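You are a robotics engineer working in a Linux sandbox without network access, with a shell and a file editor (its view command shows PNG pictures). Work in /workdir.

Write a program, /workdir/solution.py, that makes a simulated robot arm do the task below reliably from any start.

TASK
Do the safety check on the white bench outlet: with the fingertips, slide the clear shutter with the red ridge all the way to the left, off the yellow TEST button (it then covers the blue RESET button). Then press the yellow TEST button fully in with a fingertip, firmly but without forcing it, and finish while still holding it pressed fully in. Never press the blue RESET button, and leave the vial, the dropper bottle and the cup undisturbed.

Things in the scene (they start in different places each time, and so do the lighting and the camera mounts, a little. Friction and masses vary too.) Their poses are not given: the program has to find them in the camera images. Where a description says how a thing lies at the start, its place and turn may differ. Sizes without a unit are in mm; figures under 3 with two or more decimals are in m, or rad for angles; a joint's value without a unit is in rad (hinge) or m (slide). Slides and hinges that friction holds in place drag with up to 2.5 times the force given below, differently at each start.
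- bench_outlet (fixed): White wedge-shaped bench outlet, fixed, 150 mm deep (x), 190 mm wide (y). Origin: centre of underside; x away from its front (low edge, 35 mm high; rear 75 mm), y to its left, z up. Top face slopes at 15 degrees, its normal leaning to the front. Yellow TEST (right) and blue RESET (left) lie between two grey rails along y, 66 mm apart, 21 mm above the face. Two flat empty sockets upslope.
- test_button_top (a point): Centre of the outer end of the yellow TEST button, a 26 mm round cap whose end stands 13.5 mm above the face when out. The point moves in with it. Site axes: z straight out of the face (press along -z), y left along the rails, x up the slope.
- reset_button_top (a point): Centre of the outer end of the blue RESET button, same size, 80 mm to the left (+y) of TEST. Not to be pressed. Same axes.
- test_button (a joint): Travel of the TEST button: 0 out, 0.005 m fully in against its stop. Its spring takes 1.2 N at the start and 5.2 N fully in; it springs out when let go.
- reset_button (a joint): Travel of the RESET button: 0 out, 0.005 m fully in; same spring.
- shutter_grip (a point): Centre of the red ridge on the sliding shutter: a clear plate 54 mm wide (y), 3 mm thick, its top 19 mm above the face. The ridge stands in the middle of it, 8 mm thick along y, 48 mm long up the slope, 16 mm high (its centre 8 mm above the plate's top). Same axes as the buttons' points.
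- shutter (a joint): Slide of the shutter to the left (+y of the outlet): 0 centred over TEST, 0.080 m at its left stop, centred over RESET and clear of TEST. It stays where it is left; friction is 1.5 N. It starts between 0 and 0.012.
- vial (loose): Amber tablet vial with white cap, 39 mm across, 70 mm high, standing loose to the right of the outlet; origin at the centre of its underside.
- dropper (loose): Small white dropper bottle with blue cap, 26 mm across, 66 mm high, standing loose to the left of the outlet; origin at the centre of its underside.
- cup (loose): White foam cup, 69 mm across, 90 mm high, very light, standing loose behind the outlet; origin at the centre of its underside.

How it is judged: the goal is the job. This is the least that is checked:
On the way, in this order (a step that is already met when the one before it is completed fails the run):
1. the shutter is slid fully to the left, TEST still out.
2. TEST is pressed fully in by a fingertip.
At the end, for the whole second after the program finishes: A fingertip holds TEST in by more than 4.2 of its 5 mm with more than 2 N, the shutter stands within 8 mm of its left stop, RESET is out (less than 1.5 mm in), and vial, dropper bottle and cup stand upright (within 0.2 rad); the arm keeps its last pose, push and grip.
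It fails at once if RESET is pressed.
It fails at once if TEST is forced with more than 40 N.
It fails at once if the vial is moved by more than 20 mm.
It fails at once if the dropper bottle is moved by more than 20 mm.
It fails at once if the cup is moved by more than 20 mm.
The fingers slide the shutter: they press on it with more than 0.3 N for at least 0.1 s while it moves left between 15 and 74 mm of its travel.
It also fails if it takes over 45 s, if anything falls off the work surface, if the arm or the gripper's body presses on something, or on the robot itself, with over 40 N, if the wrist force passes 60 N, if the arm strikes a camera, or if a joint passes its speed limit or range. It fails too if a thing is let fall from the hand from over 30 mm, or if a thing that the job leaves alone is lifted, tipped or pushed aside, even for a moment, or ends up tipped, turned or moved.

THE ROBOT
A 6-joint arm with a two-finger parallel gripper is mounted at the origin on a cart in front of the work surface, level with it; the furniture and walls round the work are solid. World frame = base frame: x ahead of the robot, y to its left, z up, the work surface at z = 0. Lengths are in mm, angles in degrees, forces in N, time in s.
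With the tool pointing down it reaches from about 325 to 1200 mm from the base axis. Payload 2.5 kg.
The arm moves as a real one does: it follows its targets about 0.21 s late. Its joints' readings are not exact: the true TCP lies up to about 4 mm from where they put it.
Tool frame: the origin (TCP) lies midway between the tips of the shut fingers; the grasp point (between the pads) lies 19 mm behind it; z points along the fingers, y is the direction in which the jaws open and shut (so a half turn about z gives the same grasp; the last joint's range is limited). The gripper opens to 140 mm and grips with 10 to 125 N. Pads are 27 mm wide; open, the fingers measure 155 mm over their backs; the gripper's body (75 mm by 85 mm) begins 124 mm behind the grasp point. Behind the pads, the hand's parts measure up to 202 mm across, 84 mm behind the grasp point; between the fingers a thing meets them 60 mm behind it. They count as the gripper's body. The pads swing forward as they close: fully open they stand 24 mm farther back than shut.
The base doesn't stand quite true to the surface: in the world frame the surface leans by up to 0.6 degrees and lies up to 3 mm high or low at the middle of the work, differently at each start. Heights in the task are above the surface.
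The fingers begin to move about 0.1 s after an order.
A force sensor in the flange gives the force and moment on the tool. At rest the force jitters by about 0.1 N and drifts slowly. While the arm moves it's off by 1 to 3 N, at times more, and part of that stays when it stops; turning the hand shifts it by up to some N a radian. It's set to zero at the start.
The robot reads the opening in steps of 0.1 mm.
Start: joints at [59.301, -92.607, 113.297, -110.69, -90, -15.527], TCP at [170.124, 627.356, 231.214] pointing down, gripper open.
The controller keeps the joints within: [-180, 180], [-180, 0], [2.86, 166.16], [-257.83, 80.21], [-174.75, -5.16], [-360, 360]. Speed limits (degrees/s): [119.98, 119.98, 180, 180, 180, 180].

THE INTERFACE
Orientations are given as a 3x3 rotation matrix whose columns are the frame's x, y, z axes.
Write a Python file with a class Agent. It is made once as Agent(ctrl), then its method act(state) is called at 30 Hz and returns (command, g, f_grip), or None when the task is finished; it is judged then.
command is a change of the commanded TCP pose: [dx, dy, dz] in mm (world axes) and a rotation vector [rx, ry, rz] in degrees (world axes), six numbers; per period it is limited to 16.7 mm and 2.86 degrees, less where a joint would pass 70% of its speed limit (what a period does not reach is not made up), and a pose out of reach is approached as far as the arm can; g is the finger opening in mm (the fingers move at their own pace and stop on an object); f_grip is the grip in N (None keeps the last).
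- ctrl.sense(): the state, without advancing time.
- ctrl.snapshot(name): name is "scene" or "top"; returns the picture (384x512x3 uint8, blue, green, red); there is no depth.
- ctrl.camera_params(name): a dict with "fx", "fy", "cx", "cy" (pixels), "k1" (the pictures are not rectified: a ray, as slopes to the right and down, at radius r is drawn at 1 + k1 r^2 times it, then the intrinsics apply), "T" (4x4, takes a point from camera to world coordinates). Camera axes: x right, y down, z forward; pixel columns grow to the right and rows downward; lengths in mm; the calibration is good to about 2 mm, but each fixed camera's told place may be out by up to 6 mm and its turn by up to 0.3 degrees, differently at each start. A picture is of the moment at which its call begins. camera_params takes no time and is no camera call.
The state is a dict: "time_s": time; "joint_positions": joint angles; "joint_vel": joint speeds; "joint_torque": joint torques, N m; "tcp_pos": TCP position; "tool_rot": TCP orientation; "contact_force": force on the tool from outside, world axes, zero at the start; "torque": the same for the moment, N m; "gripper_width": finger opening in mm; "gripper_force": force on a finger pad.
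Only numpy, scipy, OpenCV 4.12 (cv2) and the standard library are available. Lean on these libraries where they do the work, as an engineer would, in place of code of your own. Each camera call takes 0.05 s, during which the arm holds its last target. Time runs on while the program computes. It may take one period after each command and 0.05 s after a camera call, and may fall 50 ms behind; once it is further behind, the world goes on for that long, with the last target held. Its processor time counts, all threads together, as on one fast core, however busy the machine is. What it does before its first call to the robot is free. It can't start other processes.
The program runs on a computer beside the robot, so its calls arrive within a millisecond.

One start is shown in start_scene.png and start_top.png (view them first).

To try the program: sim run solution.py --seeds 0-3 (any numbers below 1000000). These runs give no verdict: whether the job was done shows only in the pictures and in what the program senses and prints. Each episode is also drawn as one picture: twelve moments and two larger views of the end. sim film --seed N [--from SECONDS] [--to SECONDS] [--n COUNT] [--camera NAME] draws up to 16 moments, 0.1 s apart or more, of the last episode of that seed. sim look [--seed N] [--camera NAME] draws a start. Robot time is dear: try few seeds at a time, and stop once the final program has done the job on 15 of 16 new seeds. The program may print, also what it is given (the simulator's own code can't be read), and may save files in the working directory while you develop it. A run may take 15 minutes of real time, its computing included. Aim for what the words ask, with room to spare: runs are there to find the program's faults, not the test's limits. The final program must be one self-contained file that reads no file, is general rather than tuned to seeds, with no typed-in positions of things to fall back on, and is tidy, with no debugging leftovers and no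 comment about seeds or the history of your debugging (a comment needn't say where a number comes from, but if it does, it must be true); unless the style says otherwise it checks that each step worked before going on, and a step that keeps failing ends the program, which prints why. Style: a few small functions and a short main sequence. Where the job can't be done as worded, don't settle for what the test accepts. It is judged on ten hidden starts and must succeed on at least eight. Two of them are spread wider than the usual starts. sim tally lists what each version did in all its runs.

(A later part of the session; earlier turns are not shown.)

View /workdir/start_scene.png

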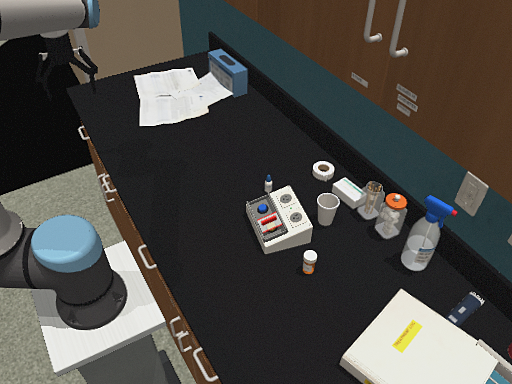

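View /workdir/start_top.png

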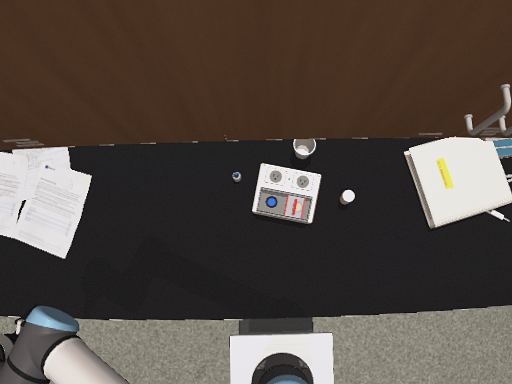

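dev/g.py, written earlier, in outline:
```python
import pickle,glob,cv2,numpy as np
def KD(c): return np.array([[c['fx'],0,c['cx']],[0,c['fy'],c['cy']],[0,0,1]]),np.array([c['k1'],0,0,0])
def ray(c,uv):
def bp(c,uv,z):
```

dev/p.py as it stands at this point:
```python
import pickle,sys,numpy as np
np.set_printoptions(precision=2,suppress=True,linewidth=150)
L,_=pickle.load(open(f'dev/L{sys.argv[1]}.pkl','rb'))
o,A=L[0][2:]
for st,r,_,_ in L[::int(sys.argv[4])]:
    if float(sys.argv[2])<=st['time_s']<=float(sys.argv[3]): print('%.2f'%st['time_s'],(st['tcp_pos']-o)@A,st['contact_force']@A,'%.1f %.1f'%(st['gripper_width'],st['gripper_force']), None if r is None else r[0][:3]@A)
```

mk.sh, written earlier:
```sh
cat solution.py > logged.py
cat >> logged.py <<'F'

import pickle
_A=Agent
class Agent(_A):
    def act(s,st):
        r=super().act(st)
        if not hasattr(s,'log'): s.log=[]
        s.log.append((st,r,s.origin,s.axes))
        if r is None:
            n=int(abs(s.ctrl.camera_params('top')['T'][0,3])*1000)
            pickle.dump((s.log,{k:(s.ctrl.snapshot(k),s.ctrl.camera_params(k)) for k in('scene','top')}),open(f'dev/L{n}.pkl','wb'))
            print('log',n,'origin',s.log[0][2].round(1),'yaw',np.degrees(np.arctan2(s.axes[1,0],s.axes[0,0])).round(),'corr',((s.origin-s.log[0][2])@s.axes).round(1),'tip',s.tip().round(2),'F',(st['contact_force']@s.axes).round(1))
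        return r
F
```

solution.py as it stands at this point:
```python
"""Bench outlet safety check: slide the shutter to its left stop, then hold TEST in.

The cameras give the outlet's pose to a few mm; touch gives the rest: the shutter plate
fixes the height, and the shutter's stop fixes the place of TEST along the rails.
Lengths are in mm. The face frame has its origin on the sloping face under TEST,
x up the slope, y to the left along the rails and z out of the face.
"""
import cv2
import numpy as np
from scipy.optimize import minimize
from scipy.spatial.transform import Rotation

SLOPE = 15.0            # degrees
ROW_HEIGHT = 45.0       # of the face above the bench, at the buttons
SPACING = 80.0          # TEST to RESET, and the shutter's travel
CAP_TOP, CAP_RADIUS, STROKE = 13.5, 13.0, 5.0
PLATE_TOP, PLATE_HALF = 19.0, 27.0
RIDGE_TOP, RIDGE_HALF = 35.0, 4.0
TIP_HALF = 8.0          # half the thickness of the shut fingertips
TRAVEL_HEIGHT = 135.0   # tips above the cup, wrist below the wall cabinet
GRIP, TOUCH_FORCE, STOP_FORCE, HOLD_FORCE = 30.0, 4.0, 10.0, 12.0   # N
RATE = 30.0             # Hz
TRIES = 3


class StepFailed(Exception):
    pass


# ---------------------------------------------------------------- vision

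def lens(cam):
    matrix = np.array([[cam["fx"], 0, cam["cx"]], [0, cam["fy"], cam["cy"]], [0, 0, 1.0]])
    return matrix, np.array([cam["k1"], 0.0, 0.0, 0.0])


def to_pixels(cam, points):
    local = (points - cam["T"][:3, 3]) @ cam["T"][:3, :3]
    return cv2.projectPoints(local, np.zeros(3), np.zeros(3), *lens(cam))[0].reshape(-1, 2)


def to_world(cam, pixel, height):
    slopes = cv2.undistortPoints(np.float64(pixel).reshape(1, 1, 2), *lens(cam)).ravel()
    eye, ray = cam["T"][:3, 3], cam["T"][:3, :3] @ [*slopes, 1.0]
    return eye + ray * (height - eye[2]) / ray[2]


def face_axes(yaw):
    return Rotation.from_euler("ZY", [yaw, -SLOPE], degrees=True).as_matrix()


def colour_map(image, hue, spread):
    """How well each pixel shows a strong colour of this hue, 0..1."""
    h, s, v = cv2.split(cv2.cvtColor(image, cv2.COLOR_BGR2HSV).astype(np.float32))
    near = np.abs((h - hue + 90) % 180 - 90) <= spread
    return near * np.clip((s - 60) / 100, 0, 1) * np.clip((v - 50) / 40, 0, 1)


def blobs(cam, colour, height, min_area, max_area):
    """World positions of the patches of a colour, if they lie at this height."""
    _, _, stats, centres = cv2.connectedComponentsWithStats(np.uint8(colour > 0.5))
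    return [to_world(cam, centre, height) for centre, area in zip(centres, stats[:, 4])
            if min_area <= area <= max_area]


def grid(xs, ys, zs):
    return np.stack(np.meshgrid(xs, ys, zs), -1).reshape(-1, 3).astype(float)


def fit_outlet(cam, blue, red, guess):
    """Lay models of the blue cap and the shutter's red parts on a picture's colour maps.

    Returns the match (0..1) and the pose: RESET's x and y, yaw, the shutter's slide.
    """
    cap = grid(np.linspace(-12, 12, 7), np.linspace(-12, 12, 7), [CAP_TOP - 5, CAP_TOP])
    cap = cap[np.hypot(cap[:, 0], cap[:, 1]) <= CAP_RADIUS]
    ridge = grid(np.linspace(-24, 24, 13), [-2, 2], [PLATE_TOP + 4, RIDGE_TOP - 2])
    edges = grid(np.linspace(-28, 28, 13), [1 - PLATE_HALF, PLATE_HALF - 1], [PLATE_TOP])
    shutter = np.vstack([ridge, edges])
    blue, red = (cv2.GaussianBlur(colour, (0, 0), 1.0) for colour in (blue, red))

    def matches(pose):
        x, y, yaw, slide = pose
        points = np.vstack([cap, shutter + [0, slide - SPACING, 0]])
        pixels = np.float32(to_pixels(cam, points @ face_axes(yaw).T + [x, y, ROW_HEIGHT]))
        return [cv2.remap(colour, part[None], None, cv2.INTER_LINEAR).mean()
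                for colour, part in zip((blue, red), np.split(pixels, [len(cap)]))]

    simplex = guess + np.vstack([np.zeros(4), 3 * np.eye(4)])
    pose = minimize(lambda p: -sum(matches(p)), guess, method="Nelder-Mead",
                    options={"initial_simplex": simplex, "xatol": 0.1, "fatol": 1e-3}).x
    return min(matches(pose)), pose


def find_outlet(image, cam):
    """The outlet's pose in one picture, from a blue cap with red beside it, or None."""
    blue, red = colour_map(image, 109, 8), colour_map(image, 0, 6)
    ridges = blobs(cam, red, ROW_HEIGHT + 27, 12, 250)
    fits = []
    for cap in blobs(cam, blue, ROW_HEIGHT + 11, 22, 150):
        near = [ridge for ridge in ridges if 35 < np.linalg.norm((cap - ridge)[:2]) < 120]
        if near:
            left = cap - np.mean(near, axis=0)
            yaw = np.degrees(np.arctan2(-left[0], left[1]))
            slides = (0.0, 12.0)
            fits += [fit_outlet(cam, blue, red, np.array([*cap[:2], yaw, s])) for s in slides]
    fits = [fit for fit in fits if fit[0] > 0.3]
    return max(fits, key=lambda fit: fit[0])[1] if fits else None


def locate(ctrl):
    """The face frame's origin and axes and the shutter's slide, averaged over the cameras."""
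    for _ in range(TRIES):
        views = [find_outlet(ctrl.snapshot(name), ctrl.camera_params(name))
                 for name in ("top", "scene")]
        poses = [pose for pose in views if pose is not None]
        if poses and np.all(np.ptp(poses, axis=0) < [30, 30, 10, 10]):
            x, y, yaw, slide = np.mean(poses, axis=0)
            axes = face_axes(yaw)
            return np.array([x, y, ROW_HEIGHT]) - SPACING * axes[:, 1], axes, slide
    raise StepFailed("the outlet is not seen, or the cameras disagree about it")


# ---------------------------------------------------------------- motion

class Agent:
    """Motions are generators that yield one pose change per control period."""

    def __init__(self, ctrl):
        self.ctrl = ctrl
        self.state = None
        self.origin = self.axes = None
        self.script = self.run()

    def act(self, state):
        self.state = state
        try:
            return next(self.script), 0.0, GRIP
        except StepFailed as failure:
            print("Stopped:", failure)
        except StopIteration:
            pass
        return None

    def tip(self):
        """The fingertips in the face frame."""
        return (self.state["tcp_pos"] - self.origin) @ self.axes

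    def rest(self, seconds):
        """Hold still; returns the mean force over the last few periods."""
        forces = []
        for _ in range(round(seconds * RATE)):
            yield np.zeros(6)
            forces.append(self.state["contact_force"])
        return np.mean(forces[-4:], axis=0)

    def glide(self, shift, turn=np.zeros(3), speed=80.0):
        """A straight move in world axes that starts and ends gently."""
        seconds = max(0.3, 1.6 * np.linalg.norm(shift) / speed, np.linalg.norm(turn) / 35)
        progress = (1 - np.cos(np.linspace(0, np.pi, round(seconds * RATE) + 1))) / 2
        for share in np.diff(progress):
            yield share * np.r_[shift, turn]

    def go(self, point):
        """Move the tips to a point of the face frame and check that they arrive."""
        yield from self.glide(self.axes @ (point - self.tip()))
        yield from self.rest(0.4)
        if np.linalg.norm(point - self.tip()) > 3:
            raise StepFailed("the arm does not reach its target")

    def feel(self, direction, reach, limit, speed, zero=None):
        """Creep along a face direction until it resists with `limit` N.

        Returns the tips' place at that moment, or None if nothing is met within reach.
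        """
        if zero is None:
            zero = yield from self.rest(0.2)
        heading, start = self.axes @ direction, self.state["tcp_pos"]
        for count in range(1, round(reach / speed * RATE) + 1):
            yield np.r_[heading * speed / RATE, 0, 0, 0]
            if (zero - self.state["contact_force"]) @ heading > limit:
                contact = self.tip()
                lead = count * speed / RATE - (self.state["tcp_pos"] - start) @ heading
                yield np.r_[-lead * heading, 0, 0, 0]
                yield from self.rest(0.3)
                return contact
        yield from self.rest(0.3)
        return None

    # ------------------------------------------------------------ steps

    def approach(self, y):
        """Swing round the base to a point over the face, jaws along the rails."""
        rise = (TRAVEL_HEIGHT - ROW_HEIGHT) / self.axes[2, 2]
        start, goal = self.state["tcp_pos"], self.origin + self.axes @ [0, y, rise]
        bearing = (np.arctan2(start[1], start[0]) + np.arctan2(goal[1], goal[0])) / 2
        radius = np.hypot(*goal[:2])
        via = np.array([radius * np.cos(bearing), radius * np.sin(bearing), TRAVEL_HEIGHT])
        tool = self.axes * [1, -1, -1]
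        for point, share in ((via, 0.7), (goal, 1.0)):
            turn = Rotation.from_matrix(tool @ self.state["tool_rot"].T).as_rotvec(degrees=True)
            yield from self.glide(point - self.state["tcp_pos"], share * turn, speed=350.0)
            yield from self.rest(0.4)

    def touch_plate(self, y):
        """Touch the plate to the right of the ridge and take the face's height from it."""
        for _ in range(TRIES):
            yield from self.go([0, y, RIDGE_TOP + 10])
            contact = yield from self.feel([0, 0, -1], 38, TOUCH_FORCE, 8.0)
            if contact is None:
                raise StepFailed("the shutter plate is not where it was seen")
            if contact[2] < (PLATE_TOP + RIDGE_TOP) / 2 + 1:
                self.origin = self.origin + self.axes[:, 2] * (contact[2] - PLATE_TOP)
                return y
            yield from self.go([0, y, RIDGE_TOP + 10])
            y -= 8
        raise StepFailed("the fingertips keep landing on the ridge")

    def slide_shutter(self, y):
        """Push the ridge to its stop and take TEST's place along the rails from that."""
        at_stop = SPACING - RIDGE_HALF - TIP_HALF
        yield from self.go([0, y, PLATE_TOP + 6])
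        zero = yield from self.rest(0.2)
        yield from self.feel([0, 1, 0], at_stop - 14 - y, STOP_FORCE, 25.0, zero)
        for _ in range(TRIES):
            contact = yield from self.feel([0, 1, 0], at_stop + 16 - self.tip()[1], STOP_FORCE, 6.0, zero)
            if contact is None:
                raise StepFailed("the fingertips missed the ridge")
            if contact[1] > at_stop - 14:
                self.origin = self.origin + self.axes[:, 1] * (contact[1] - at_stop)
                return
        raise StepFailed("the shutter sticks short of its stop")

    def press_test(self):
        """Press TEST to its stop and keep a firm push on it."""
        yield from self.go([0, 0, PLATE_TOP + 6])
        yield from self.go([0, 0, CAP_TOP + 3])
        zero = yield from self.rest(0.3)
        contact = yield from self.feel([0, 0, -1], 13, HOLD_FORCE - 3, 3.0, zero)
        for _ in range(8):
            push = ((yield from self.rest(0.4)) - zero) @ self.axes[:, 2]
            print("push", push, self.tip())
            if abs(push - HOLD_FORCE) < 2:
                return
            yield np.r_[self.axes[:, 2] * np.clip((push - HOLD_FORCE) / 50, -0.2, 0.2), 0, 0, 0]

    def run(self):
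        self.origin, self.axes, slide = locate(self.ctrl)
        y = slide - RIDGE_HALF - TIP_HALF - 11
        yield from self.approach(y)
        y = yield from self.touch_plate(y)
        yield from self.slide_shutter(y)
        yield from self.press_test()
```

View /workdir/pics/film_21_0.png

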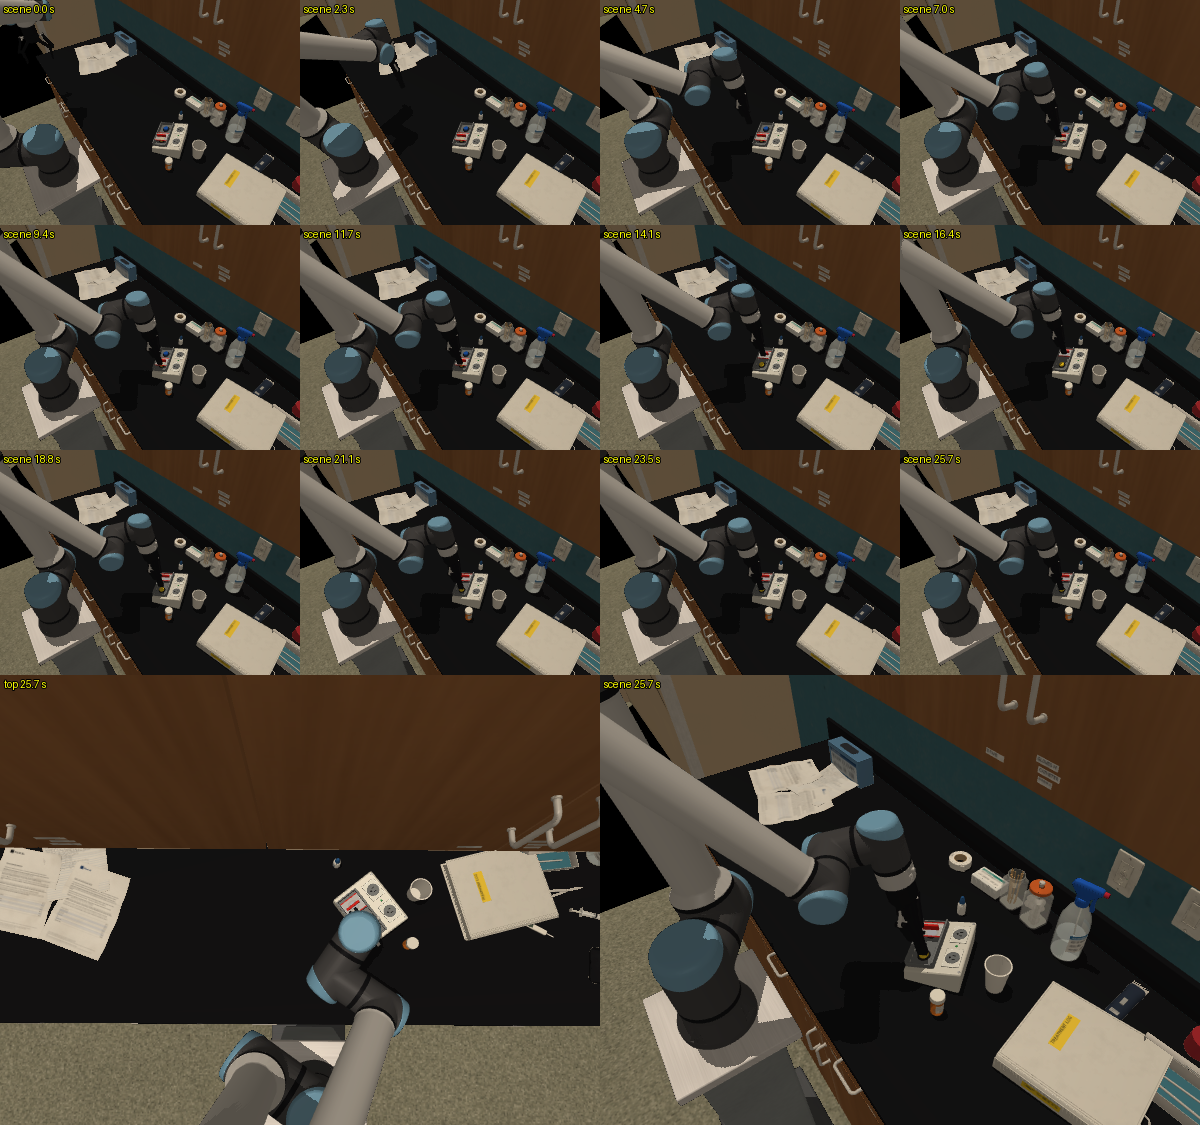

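```bash
cd /workdir; python3 - <<'E'
s=open('solution.py').read()
i=s.index('    def touch_plate')
s=s[:i]+'''    def touch_plate(self, y):
        """Touch the plate right of the ridge, take the face's height from it, return the y used."""
        for _ in range(TRIES):
            yield from self.go([0, y, RIDGE_TOP + 9])
            contact = yield from self.feel(DOWN, 36, TOUCH_FORCE, 4.5)
            if contact is None:
                raise StepFailed("the shutter plate is not where it was seen")
            if contact[2] < (PLATE_TOP + RIDGE_TOP) / 2:
                self.origin = self.origin + self.axes[:, 2] * (contact[2] - PLATE_TOP)
                return y
            yield from self.go([0, y, RIDGE_TOP + 9])
            y -= 7
        raise StepFailed("the fingertips keep landing on the ridge")

    def slide_shutter(self, y):
        """Push the ridge to its stop and take TEST's place along the rails from that."""
        at_stop, doubt = SPACING - RIDGE_HALF - TIP_HALF, 15.0
        for _ in range(TRIES):
            yield from self.go([0, y, SKIM])
            zero = yield from self.rest(0.2)
            if (yield from self.feel(LEFT, at_stop - doubt - y, STOP_FORCE, 20.0, zero)) is not None:
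                continue
            contact = yield from self.feel(LEFT, 2 * doubt, STOP_FORCE, 6.0, zero)
            if contact is not None:
                self.origin = self.origin + self.axes[:, 1] * (contact[1] - at_stop)
                return
        raise StepFailed("the shutter's left stop is not felt where it should be")

    def press_test(self):
        """Press until a springy stroke ends at the button's stop; returns the unloaded force."""
        for x in (0, 7, -7):
            yield from self.go([self.tip()[0], self.tip()[1], SKIM])
            yield from self.go([x, 0, SKIM])
            zero = yield from self.rest(0.2)
            first = yield from self.feel(DOWN, SKIM - CAP_TOP + STROKE, SPRING_FORCE, 4.5, zero)
            if first is None or first[2] > CAP_TOP + 2.5:
                continue
            last = yield from self.feel(DOWN, STROKE + 2, STOP_FORCE, 2.5, zero)
            if last is not None and first[2] - last[2] > STROKE / 2 \\
                    and abs(last[2] - (CAP_TOP - STROKE)) < 3:
                return zero
        raise StepFailed("TEST is not felt to spring in to its stop")

    def hold(self, zero):
        """Trim the push until it stands steady at the holding force."""
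        for _ in range(10):
            error = ((yield from self.rest(0.4)) - zero) @ self.axes[:, 2] - HOLD_FORCE
            if abs(error) < 1.5:
                return
            yield np.r_[self.axes[:, 2] * np.clip(error / STIFFNESS, -0.25, 0.25), 0, 0, 0]
        raise StepFailed("the push on TEST does not settle")

    def run(self):
        self.origin, self.axes, slide = locate(self.ctrl)
        y = slide - RIDGE_HALF - TIP_HALF - 11
        yield from self.approach(y)
        y = yield from self.touch_plate(y)
        yield from self.slide_shutter(y)
        zero = yield from self.press_test()
        yield from self.hold(zero)
        print("The shutter is at its left stop and TEST is held fully in.")
'''
s=s.replace('''            yield from self.go([self.tip()[0], self.tip()[1], SKIM])
            yield from self.go([x, 0, SKIM])
''','''            if self.tip()[2] < SKIM - 2:
                yield from self.go([*self.tip()[:2], SKIM])
            yield from self.go([x, 0, SKIM])
''')
s=s.replace('''GRIP, TOUCH_FORCE, STOP_FORCE, HOLD_FORCE = 30.0, 4.0, 10.0, 12.0   # N
''','''SKIM = 25.0             # tips above the plate and the rails, below the ridge's top
DOWN, LEFT = (0, 0, -1), (0, 1, 0)
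GRIP, SPRING_FORCE, TOUCH_FORCE, STOP_FORCE, HOLD_FORCE = 30.0, 2.2, 3.0, 10.0, 12.0   # N
STIFFNESS = 40.0        # N/mm, roughly, of the arm against a stop
''').replace("ROW_HEIGHT = 45.0 ","ROW_HEIGHT = 45.5 ").replace("11, 22, 150","11, 15, 150")
open('solution.py','w').write(s)
E
sh dev/mk.sh; sim run logged.py --seeds 1-4
cat > dev/r.py <<'E'
import sys;sys.path[:0]=['.','dev']
from g import *
import solution as S
for gain in([.5]*3,[1.4]*3,[.8,1,1.2],[1.2,1,.8]):
    e=[]
    for d in D:
        for k in('top','scene'):
            im,c=d[k];p=S.find_outlet(np.uint8(np.clip(im*np.array(gain),0,255)),c)
            e.append(np.full(4,np.nan) if p is None else p-S.find_outlet(im,c))
    print(gain,np.isnan(e)[:,0].sum(),np.nanmax(np.abs(e),0))
E
python3 dev/r.py
```

```text
seed 1: ran (29.07 s)
  peaks (forces smoothed over 0.04 s; joint_speed as a share of its limit): {'wrist_N': 18.46, 'joint_speed': 0.39}
  printed:
    The shutter is at its left stop and TEST is held fully in.
    log 360128 origin [491.6 159.9  45.5] yaw 21.0 corr [-0.  -1.6  0.1] tip [-0.47  0.66  8.46] F [-9.2  2.1 12.5]
seed 2: ran (29.9 s)
  peaks (forces smoothed over 0.04 s; joint_speed as a share of its limit): {'wrist_N': 19.35, 'joint_speed': 0.51}
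  printed:
    The shutter is at its left stop and TEST is held fully in.
    log 332683 origin [ 425.2 -117.5   45.5] yaw -26.0 corr [-0.  -0.7 -2.6] tip [0.04 0.62 8.56] F [-6.4 -0.7 11.6]
seed 3: ran (33.43 s)
  peaks (forces smoothed over 0.04 s; joint_speed as a share of its limit): {'wrist_N': 18.14, 'joint_speed': 0.41}
  printed:
    The shutter is at its left stop and TEST is held fully in.
    log 336656 origin [ 458.1 -263.    45.5] yaw 13.0 corr [ 0.   5.1 -6. ] tip [0.07 0.72 8.51] F [-1.7  3.2 11.4]
seed 4: ran (29.57 s)
  peaks (forces smoothed over 0.04 s; joint_speed as a share of its limit): {'wrist_N': 16.51, 'joint_speed': 0.35}
  printed:
    The shutter is at its left stop and TEST is held fully in.
    log 359028 origin [581.5  -3.8  45.5] yaw 3.0 corr [0.  0.2 0.8] tip [-0.17  0.65  8.38] F [-5.3  4.8 11.4]
seed 1 drawn, picture: /workdir/pics/film_25_1.png
seed 2 drawn, picture: /workdir/pics/film_25_2.png
seed 3 drawn, picture: /workdir/pics/film_25_3.png
seed 4 drawn, picture: /workdir/pics/film_25_4.png
4 run
[0.5, 0.5, 0.5] 0 [2.  3.6 1.  1.8]
[1.4, 1.4, 1.4] 0 [1.1 1.3 0.7 0.9]
[0.8, 1, 1.2] 1 [1.9 2.3 0.7 2.9]
[1.2, 1, 0.8] 1 [0.6 0.8 0.8 1.9]
```

```bash
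cd /workdir; cat > dev/e.py <<'E'
import sys;sys.path[:0]=['.','dev']
from g import *
import os
T=[]
for f in sorted(glob.glob('dev/L*.pkl'),key=os.path.getmtime)[-int(sys.argv[1]):]:
    L,d=pickle.load(open(f,'rb'));im,c=d['scene'];o,A=L[-1][2:]
    ce=proj(c,o+A@[0,30,20])[0].astype(int)
    t=cv2.resize(im[ce[1]-45:ce[1]+45,ce[0]-45:ce[0]+45],None,fx=5,fy=5,interpolation=cv2.INTER_CUBIC)
    t=np.uint8(255*(t/255)**.7);cv2.putText(t,f[4:-4],(5,20),0,.6,(0,255,0));T.append(t)
cv2.imwrite('dev/a.png',np.vstack([np.hstack(T[i:i+4]) for i in range(0,len(T),4)]))
E
python3 dev/e.py 4; python3 dev/p.py 336656 24 45 4
```

View /workdir/dev/a.png

View /workdir/pics/film_25_3.png

```text
24.10 [ 0.04 52.99 18.88] [ 0.25 -0.39 -0.06] -0.0 0.0 [ 0.   -2.6  -0.01]
24.23 [ 0.05 43.3  18.84] [ 0.07 -0.55  0.27] -0.0 0.0 [ 0.   -2.41 -0.01]
24.37 [ 0.06 33.31 18.8 ] [ 0.18 -1.11 -0.04] -0.0 0.0 [ 0.   -2.01 -0.01]
24.50 [ 0.05 23.93 18.75] [ 0.01 -0.83  0.45] -0.0 0.0 [ 0.   -1.42 -0.01]
24.63 [ 0.04 16.04 18.71] [-0.08 -1.18 -0.13] -0.0 0.0 [ 0.   -0.69 -0.  ]
24.77 [ 0.02 10.37 18.66] [ 0.1  -1.42 -0.23] -0.0 0.0 [0. 0. 0.]
24.90 [ 0.01  7.38 18.65] [ 0.13 -0.87 -0.04] -0.0 0.0 [0. 0. 0.]
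25.03 [-0.01  6.35 18.62] [ 0.27 -0.62 -0.11] -0.0 0.0 [0. 0. 0.]
25.17 [-0.01  6.04 18.61] [ 0.05 -0.52 -0.16] -0.0 0.0 [0. 0. 0.]
25.30 [-0.01  5.95 18.61] [-0.02 -0.37 -0.07] -0.0 0.0 [0. 0. 0.]
25.43 [-0.01  5.93 18.61] [ 0.19 -0.52  0.12] -0.0 0.0 [-0.   -0.   -0.15]
25.57 [ 0.02  5.94 18.4 ] [ 0.09 -0.39 -0.12] -0.0 0.0 [-0.   -0.   -0.15]
25.70 [-0.    5.92 17.94] [-0.09 -0.91  0.07] -0.0 0.0 [-0.   -0.   -0.15]
25.83 [-0.01  5.92 17.38] [ 0.07 -0.77  0.3 ] -0.0 0.0 [-0.   -0.   -0.15]
25.97 [-0.01  5.92 16.79] [ 0.35 -0.94 -0.16] -0.0 0.0 [-0.   -0.   -0.15]
26.10 [-0.01  5.92 16.2 ] [ 0.17 -0.69 -0.24] -0.0 0.0 [-0.   -0.   -0.15]
26.23 [-0.01  5.92 15.6 ] [ 0.2  -0.56  0.12] -0.0 0.0 [-0.   -0.   -0.15]
26.37 [-0.01  5.92 15.  ] [-0.03 -0.98  0.01] -0.0 0.0 [-0.   -0.   -0.15]
26.50 [-0.01  5.92 14.4 ] [ 0.1  -0.77  0.28] -0.0 0.0 [-0.   -0.   -0.15]
26.63 [-0.01  5.92 13.8 ] [ 0.16 -0.9   0.11] -0.0 0.0 [-0.   -0.   -0.15]
26.77 [-0.01  5.92 13.2 ] [ 0.1  -1.17  0.17] -0.0 0.0 [-0.   -0.   -0.15]
26.90 [-0.01  5.92 12.6 ] [-0.19 -1.16  0.22] -0.0 0.0 [-0.   -0.   -0.15]
27.03 [-0.01  5.92 12.  ] [ 0.2  -1.29  0.23] -0.0 0.0 [-0.   -0.   -0.15]
27.17 [-0.01  5.92 11.4 ] [ 0.05 -1.43  0.17] -0.0 0.0 [-0.   -0.   -0.15]
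27.30 [-0.01  5.92 10.8 ] [-0.35 -1.28  0.11] -0.0 0.0 [-0.   -0.   -0.15]
27.43 [-0.01  5.92 10.2 ] [-0.32 -1.27 -0.02] -0.0 0.0 [-0.   -0.   -0.15]
27.57 [-0.01  5.92  9.6 ] [-0.3  -1.32 -0.23] -0.0 0.0 [-0.   -0.   -0.15]
27.70 [-0.01  5.92  9.  ] [-0.16 -1.65  0.14] -0.0 0.0 [-0.   -0.   -0.15]
27.83 [-0.01  5.92  8.4 ] [-0.2  -1.63  0.02] -0.0 0.0 [-0.   -0.   -0.15]
27.97 [-0.01  5.92  7.8 ] [ 0.24 -1.83  0.32] -0.0 0.0 [-0.   -0.   -0.15]
28.10 [0.   5.9  7.22] [-0.46 -1.02  1.71] -0.0 0.7 [-0.   -0.   -0.15]
28.23 [0.01 5.9  6.64] [-0.58 -0.88  1.96] -0.0 1.0 [-0.   -0.   -0.15]
28.37 [0.01 5.9  6.18] [-0.33 -0.49  2.52] -0.0 1.1 [0. 0. 0.]
28.50 [-0.01  5.87  6.37] [-0.43 -0.67  2.22] -0.0 1.1 [0. 0. 0.]
28.63 [-0.02  5.86  6.48] [-0.98 -1.05  2.  ] -0.0 1.0 [-0.   -0.   -0.08]
28.77 [-0.01  5.87  6.45] [-0.73 -0.91  2.41] -0.0 1.0 [-0.   -0.   -0.08]
28.90 [0.02 5.9  6.22] [-0.25 -0.5   2.43] -0.0 1.1 [-0.   -0.   -0.08]
29.03 [0.02 5.89 5.93] [-0.32 -0.63  2.75] -0.0 1.2 [-0.   -0.   -0.08]
29.17 [0.02 5.89 5.61] [-0.21 -0.12  2.86] -0.0 1.4 [-0.   -0.   -0.08]
29.30 [0.03 5.89 5.28] [-0.2   0.06  3.36] -0.0 1.5 [-0.   -0.   -0.08]
29.43 [0.03 5.89 4.96] [-0.05  0.12  3.6 ] -0.0 1.6 [-0.   -0.   -0.08]
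29.57 [0.03 5.88 4.63] [-0.03  0.42  3.8 ] -0.0 1.7 [-0.   -0.   -0.08]
29.70 [0.03 5.88 4.3 ] [-0.12  0.28  3.84] -0.0 1.9 [-0.   -0.   -0.08]
29.83 [0.04 5.88 3.97] [-0.32  0.68  4.37] -0.0 2.0 [-0.   -0.   -0.08]
29.97 [0.04 5.88 3.64] [-0.11  0.57  5.1 ] -0.0 2.1 [-0.   -0.   -0.08]
30.10 [0.04 5.88 3.31] [-0.28  0.8   5.1 ] -0.0 2.3 [-0.   -0.   -0.08]
30.23 [0.05 5.88 2.98] [-0.36  0.83  5.46] -0.0 2.4 [-0.   -0.   -0.08]
30.37 [0.05 5.87 2.65] [-0.39  1.    5.44] -0.0 2.5 [-0.   -0.   -0.08]
30.50 [0.09 5.8  2.44] [-2.19  4.56 14.  ] -0.0 6.9 [0. 0. 0.]
30.63 [0.06 5.81 2.56] [-1.47  2.73  9.52] -0.0 4.6 [0. 0. 0.]
30.77 [0.03 5.82 2.63] [-1.19  1.09  6.85] 0.0 3.2 [0. 0. 0.]
30.90 [0.02 5.83 2.65] [-1.08  0.98  6.11] 0.0 2.8 [0. 0. 0.]
31.03 [0.02 5.83 2.65] [-1.08  0.98  6.02] 0.0 2.7 [0. 0. 0.]
31.17 [0.02 5.83 2.65] [-1.14  0.68  5.82] 0.0 2.7 [-0.   -0.   -0.16]
31.30 [0.03 5.83 2.62] [-1.12  1.28  7.03] 0.0 3.3 [0. 0. 0.]
31.43 [0.05 5.82 2.57] [-1.51  2.17  8.52] 0.0 4.1 [0. 0. 0.]
31.57 [0.05 5.82 2.56] [-1.57  2.39  9.18] 0.0 4.4 [0. 0. 0.]
31.70 [0.06 5.82 2.55] [-1.62  2.76  9.52] -0.0 4.6 [0. 0. 0.]
31.83 [0.07 5.81 2.52] [-1.58  3.16 10.55] -0.0 5.2 [0. 0. 0.]
31.97 [0.07 5.82 2.51] [-1.81  3.45 11.  ] -0.0 5.3 [0. 0. 0.]
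```

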